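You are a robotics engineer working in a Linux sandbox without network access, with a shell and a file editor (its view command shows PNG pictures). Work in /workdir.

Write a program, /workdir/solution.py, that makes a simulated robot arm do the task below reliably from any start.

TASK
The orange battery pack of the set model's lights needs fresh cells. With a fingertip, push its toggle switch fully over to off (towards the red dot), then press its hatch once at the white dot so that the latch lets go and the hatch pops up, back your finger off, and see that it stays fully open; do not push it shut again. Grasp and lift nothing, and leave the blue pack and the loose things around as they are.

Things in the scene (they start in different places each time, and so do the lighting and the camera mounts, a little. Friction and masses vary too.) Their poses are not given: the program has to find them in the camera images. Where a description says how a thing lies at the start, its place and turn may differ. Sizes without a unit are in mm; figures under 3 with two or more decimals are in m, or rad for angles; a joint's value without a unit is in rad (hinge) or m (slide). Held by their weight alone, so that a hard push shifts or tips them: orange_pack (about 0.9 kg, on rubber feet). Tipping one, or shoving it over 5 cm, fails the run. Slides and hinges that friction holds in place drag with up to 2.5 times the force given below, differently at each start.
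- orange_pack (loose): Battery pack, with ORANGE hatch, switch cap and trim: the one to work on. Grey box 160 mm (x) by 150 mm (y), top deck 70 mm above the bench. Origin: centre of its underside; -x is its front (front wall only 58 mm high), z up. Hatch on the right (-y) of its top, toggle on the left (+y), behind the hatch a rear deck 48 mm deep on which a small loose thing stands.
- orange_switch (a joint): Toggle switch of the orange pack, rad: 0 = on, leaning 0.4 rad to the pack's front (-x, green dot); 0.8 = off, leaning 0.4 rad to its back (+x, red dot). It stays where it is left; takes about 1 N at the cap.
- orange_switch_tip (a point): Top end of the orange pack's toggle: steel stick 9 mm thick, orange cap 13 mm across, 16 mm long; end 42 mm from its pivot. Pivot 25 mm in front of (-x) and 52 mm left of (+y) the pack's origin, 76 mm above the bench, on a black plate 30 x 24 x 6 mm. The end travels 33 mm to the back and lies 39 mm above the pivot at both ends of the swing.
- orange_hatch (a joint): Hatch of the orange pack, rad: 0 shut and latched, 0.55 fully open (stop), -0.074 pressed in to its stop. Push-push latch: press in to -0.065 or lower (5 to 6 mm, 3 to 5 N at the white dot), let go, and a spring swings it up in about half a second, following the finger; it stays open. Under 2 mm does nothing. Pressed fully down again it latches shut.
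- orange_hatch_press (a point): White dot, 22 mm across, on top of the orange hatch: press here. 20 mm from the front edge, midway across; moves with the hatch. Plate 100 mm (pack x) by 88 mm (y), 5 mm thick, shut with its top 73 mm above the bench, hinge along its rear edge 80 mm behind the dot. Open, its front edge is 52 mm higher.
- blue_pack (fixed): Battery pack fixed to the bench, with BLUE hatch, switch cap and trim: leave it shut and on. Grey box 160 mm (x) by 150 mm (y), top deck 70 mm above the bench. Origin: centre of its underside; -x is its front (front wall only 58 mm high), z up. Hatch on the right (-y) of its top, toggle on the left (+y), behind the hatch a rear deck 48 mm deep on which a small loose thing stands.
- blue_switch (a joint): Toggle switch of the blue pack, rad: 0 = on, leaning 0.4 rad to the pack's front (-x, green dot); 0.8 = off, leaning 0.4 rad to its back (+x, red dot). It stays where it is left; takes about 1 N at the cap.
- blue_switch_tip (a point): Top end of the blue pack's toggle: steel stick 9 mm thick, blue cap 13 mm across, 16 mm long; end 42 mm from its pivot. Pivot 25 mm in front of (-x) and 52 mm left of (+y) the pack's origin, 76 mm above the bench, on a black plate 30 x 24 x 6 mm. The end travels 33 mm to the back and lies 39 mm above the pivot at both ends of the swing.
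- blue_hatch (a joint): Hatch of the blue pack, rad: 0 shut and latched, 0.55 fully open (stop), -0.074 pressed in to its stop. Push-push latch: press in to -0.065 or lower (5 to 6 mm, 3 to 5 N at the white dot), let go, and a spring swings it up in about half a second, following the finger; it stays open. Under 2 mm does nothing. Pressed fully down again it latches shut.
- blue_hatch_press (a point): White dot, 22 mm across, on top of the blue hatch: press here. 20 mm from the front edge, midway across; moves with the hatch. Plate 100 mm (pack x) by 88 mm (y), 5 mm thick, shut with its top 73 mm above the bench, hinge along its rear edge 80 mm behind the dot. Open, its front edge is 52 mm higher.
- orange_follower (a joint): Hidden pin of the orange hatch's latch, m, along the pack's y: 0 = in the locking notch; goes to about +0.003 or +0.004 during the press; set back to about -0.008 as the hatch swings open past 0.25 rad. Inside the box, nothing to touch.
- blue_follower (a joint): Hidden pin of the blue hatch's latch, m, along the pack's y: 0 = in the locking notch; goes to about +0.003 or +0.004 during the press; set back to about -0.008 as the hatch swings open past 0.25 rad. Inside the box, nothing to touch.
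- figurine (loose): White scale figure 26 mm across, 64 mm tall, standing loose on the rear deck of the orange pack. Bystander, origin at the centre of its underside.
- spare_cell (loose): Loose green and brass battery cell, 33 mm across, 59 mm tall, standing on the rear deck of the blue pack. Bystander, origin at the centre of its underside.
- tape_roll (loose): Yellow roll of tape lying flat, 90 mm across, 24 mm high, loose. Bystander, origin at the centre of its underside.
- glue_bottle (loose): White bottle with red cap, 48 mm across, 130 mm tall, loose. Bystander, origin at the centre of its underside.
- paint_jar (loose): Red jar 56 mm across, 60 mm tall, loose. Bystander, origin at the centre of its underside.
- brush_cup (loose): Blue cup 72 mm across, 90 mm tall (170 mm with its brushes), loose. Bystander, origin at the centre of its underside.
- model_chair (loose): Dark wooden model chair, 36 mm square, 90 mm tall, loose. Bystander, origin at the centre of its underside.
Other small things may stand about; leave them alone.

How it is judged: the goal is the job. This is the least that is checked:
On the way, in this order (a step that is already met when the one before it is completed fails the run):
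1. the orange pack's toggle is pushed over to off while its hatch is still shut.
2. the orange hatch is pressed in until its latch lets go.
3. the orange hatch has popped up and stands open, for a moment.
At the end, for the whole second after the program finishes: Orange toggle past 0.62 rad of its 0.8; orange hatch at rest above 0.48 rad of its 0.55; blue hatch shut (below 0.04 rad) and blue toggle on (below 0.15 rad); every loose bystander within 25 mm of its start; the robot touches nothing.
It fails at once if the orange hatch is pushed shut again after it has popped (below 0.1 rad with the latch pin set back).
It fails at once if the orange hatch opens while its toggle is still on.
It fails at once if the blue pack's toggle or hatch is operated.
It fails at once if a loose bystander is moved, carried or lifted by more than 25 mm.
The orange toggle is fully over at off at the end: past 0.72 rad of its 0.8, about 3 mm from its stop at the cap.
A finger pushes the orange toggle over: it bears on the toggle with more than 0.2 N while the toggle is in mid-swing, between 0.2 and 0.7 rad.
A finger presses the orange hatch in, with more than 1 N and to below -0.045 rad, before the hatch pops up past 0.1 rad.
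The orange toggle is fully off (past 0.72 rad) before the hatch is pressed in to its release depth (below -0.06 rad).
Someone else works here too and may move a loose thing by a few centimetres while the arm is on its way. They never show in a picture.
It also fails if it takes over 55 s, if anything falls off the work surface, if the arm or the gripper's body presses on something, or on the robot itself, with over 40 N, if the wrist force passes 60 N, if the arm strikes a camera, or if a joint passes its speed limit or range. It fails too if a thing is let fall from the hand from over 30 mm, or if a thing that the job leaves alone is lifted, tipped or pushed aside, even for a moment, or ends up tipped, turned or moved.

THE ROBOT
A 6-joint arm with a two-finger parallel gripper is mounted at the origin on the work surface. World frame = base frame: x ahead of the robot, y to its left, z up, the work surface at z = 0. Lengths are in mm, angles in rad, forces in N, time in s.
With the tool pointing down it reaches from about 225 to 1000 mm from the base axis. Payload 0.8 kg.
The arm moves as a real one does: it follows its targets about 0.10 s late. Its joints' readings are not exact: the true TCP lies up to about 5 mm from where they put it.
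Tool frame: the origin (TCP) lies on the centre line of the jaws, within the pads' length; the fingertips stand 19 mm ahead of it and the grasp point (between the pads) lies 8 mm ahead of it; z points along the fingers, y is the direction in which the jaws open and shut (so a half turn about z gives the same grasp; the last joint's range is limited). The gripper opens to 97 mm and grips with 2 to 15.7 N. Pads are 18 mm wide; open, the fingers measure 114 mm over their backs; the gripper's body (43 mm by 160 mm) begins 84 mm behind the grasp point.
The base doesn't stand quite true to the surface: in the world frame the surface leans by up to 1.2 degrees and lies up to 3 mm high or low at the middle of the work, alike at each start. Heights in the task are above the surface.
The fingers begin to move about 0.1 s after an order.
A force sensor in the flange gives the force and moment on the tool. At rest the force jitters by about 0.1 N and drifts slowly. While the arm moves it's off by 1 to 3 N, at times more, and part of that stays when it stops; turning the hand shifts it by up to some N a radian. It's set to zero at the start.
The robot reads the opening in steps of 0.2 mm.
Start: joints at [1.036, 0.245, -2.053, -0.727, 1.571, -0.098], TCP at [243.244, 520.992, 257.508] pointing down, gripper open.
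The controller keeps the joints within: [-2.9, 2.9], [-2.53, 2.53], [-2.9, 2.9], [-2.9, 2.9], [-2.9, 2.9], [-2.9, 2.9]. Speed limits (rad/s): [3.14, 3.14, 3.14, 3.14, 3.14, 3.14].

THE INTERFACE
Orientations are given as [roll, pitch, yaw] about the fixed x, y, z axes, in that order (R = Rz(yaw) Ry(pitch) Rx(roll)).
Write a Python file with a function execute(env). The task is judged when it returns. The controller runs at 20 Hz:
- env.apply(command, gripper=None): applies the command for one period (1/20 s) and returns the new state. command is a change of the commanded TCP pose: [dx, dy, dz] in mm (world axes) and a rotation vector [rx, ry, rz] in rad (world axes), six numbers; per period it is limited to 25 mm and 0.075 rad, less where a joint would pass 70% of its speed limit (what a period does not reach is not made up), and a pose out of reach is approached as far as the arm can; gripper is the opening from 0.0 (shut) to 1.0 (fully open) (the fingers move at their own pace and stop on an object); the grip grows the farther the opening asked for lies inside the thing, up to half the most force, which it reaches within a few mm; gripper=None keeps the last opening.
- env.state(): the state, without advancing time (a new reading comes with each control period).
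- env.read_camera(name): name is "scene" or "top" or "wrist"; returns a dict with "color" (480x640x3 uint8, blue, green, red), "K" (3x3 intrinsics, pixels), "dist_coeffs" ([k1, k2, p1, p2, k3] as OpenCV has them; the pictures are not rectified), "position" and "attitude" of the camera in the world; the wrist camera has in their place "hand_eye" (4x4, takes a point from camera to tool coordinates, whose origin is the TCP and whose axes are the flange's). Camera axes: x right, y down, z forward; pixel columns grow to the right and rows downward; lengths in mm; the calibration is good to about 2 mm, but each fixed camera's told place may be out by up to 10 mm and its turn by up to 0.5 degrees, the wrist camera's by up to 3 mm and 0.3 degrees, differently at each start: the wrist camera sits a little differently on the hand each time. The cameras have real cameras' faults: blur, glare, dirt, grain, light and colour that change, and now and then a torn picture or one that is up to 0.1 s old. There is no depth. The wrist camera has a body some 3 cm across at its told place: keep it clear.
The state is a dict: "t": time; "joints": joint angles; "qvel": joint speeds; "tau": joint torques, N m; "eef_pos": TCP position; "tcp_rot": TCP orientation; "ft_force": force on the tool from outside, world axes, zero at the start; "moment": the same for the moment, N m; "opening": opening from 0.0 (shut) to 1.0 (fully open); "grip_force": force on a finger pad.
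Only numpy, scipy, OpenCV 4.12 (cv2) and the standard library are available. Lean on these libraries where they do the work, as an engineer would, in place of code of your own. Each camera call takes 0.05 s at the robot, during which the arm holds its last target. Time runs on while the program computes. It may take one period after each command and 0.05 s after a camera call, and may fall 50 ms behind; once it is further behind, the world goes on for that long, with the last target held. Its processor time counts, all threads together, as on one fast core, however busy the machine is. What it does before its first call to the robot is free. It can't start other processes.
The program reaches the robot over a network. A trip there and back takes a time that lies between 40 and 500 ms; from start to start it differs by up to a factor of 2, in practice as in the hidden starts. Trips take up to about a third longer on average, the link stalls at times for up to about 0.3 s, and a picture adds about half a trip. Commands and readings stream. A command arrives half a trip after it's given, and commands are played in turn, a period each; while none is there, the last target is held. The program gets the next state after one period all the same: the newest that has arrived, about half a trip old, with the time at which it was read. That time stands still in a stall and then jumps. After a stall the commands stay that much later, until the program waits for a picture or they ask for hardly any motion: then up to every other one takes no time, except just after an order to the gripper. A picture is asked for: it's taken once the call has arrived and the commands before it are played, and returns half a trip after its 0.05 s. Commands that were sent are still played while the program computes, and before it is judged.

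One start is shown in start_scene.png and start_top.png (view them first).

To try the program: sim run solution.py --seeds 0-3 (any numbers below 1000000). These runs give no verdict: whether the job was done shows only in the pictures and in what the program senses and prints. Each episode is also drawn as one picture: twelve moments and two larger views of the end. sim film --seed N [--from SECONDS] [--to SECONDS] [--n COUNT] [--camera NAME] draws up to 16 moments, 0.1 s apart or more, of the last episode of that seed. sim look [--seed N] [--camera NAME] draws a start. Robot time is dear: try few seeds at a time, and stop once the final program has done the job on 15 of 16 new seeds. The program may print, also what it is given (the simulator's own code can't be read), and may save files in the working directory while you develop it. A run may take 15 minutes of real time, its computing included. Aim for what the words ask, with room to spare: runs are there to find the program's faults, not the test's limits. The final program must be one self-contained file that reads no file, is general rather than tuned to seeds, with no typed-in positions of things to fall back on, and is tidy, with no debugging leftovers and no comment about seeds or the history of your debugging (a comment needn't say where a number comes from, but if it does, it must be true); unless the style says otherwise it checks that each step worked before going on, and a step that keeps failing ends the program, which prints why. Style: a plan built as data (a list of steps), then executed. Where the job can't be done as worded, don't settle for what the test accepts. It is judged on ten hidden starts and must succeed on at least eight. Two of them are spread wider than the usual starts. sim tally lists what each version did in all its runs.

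View /workdir/start_scene.png

View /workdir/start_top.png

```bash
cd /workdir; ls -la; sim --help; sim run --help; sim look --help; sim film --help; nproc; python3 -c "import cv2,scipy,sys;print(cv2.__version__,scipy.__version__,sys.version)"
```

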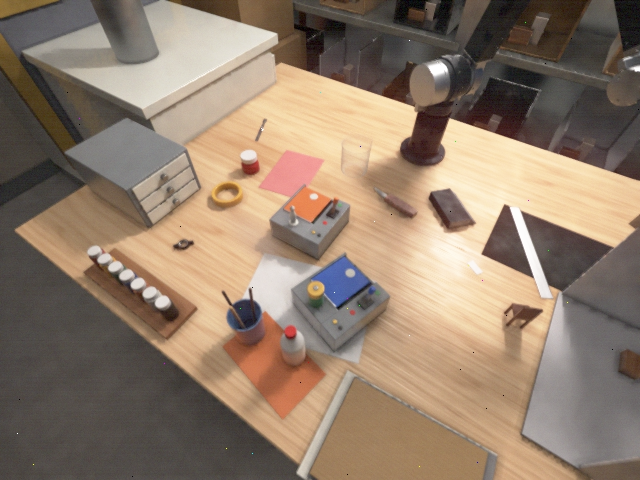

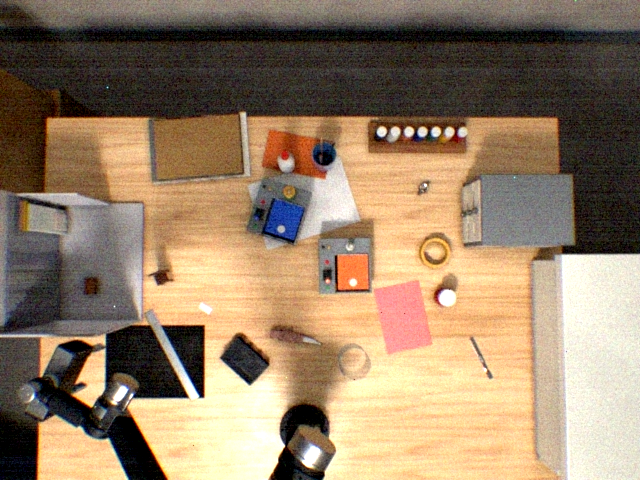

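```text
total 1052
drwxr-xr-x  3 agent agent   4096 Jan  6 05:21 .
drwxr-xr-x 23 root  root    4096 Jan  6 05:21 ..
drwxr-xr-x  2 agent agent   4096 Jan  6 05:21 pics
-rw-r--r--  1 agent agent 482934 Jan  1  1970 start_scene.png
-rw-r--r--  1 agent agent 577982 Jan  1  1970 start_top.png
usage: sim [-h] {run,look,film,tally} ...

positional arguments:
  {run,look,film,tally}

options:
  -h, --help            show this help message and exit
usage: sim run [-h] [--seeds SEEDS] [--film] program

positional arguments:
  program

options:
  -h, --help     show this help message and exit
  --seeds SEEDS
  --film
usage: sim look [-h] [--seed SEED] [--camera CAMERA]

options:
  -h, --help       show this help message and exit
  --seed SEED
  --camera CAMERA
usage: sim film [-h] [--seed SEED] [--from START] [--to STOP] [--n N]
                [--camera CAMERA]

options:
  -h, --help       show this help message and exit
  --seed SEED
  --from START
  --to STOP
  --n N
  --camera CAMERA
4
4.12.0 1.16.1 3.13.15 (main, Aug  5 2026, 12:25:43) [GCC 15.3.0]
```

```bash
cd /workdir; ls pics; for s in 1 2 3 4 5 6; do sim look --seed $s --camera top; done; sim look --seed 1 --camera wrist; sim look --seed 1; ls pics; sim tally
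```

```text
picture: /workdir/pics/look_1.png
picture: /workdir/pics/look_2.png
picture: /workdir/pics/look_3.png
picture: /workdir/pics/look_4.png
picture: /workdir/pics/look_5.png
picture: /workdir/pics/look_6.png
picture: /workdir/pics/look_7.png
picture: /workdir/pics/look_8.png
look_1.png
look_2.png
look_3.png
look_4.png
look_5.png
look_6.png
look_7.png
look_8.png
no runs yet
```

```bash
cd /workdir; python3 -c "
import cv2,numpy as np
im=[cv2.imread(f'pics/look_{i}.png') for i in range(1,9)]
print([i.shape for i in im])
im=[cv2.resize(i,(640,480)) for i in im]
cv2.imwrite('m.png',np.vstack([np.hstack(im[0:3]),np.hstack(im[3:6]),np.hstack(im[6:8]+[im[0]*0])]))"
```

View /workdir/m.png

```text
[(480, 640, 3), (480, 640, 3), (480, 640, 3), (480, 640, 3), (480, 640, 3), (480, 640, 3), (480, 640, 3), (480, 640, 3)]
```

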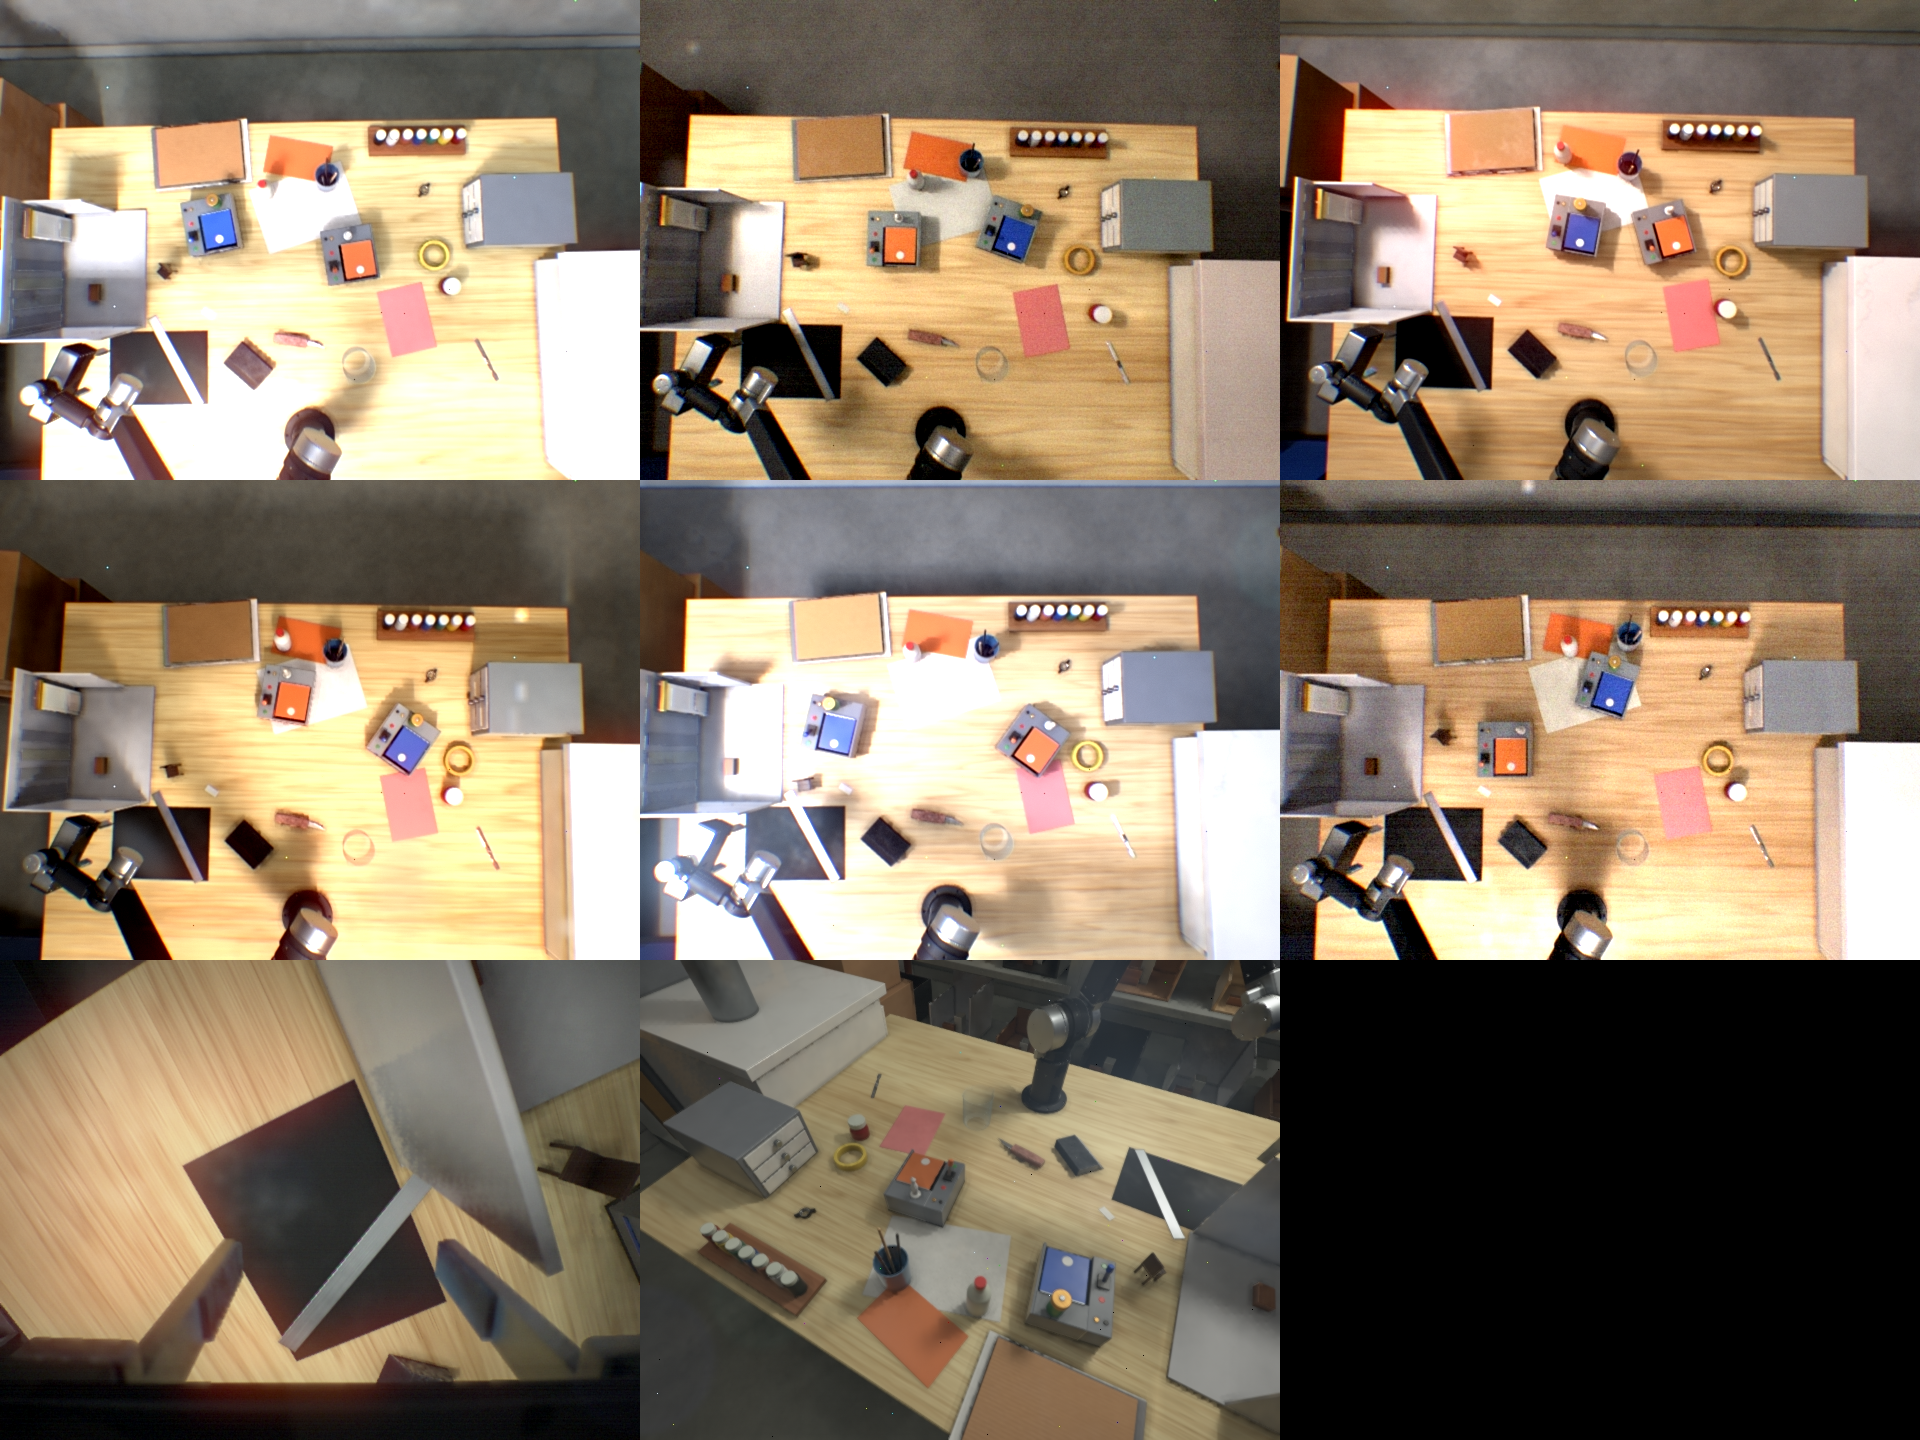

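```bash
cd /workdir; mkdir -p d; cat > probe.py <<'E'
import numpy as np, cv2, pickle
from scipy.spatial.transform import Rotation as Rot
np.set_printoptions(precision=3,suppress=True,linewidth=160)
def execute(env):
    s=env.state(); print(s)
    out={}
    for n in ('scene','top','wrist'):
        c=env.read_camera(n); out[n]=c; print(n,{k:v for k,v in c.items() if k!='color'}, env.state()['t'])
    p=np.array(s['eef_pos']);R=Rot.from_euler('xyz',s['tcp_rot'])
    print(R.as_matrix())
    def go(q,Rq,n):
        nonlocal p,R
        d=(np.array(q)-p); r=(Rq*R.inv()).as_rotvec()
        u=np.linspace(0,1,n+1);u=np.diff(u*u*(3-2*u))
        for k in u: st=env.apply(np.r_[d*k,r*k],0.0)
        p=np.array(q,float);R=Rq
        for i in range(12): st=env.apply(np.zeros(6))
        print(st['t'],st['eef_pos'],st['tcp_rot'],st['joints'],st['ft_force'],st['opening'])
    go(p+[0,-60,80],R,16)
    he=np.array(out['wrist']['hand_eye'])
    c=R.apply(he[:3,3]); print('cam offs',c, 'axis',R.apply(he[:3,2]))
    go([400,0,330],Rot.from_euler('z',-1.134)*R,45)
    out['w1']=(env.read_camera('wrist'),env.state())
    out['s1']=(env.read_camera('scene'),env.state())
    go([420,-100,220],R,25)
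    out['w2']=(env.read_camera('wrist'),env.state())
    out['s2']=(env.read_camera('scene'),env.state())
    pickle.dump(out,open('d/p0.pkl','wb'))
    cv2.imwrite('m.png',np.vstack([np.hstack([out[k][0]['color'] for k in ks]) for ks in (('w1','s1'),('w2','s2'))]))
E
sim run probe.py --seeds 0
```

View /workdir/m.png

```text
seed 0: ran (9.39 s, 0.05 s of it while the program computed)
  peaks (forces smoothed over 0.04 s; joint_speed as a share of its limit): {'wrist_N': 0.69, 'joint_speed': 0.27}
  printed:
    {'t': 0.0, 'joints': array([ 1.036,  0.246, -2.053, -0.726,  1.571, -0.098]), 'qvel': array([ 0.001, -0.   , -0.001, -0.001, -0.001,  0.   ]), 'tau': array([  0.171, -13.89 ,   7.862,  -1.499,   0.001,   0.008]), 'eef_pos': array([243.017, 520.591, 256.735]), 'tcp_rot': array([-3.141,  0.002,  1.134]), 'ft_force': array([0., 0., 0.]), 'moment': array([-0., -0.,  0.]), 'grip_force': 0.0, 'opening': 1.000890637945319}
    scene {'K': array([[336.711,   0.   , 319.5  ],
           [  0.   , 336.711, 239.5  ],
           [  0.   ,   0.   ,   1.   ]]), 'dist_coeffs': array([ 0.003, -0.   ,  0.   ,  0.   ,  0.   ]), 'position': array([946.649, 209.603, 753.138]), 'attitude': array([-2.534, -0.01 ,  2.127])} 0.2
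    top {'K': array([[435.06,   0.  , 317.55],
           [  0.  , 434.46, 239.66],
           [  0.  ,   0.  ,   1.  ]]), 'dist_coeffs': array([-0.055,  0.061, -0.   ,  0.001, -0.021]), 'position': array([ 465.786,  -49.21 , 1303.219]), 'attitude': array([-3.056,  0.006, -1.581])} 0.5
    wrist {'K': array([[333.733,   0.   , 319.5  ],
           [  0.   , 338.467, 239.5  ],
           [  0.   ,   0.   ,   1.   ]]), 'dist_coeffs': array([-0.043, -0.001,  0.   ,  0.   ,  0.   ]), 'hand_eye': array([[   0.   ,   -0.969,   -0.247,   66.461],
           [   1.   ,   -0.   ,    0.001,  -12.281],
           [  -0.001,   -0.247,    0.969, -133.923],
           [   0.   ,    0.   ,    0.   ,    1.   ]])} 0.75
    [[ 0.423  0.906 -0.001]
     [ 0.906 -0.423 -0.002]
     [-0.002 -0.    -1.   ]]
    2.175 [243.292 461.131 338.18 ] [ 3.141 -0.001  1.134] [ 0.977  0.035 -2.063 -0.528  1.571 -0.157] [-0.034  0.578 -0.763] 0.005934134217067109
    cam offs [ 17.128  65.653 133.789] axis [-0.105 -0.226 -0.969]
    5.025 [399.814   0.24  330.614] [-3.142  0.    -0.001] [-0.141 -0.221 -2.307 -0.514  1.571 -0.14 ] [ 7.753 -7.64  -0.616] 0.005934134217067109
    7.425 [420.364 -99.655 220.596] [-3.141  0.     0.   ] [-0.364  0.06  -2.419 -0.908  1.571 -0.364] [ 8.211 -7.581 -0.257] 0.005934134217067109
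seed 0 drawn, picture: /workdir/pics/film_1_0.png
1 run
```

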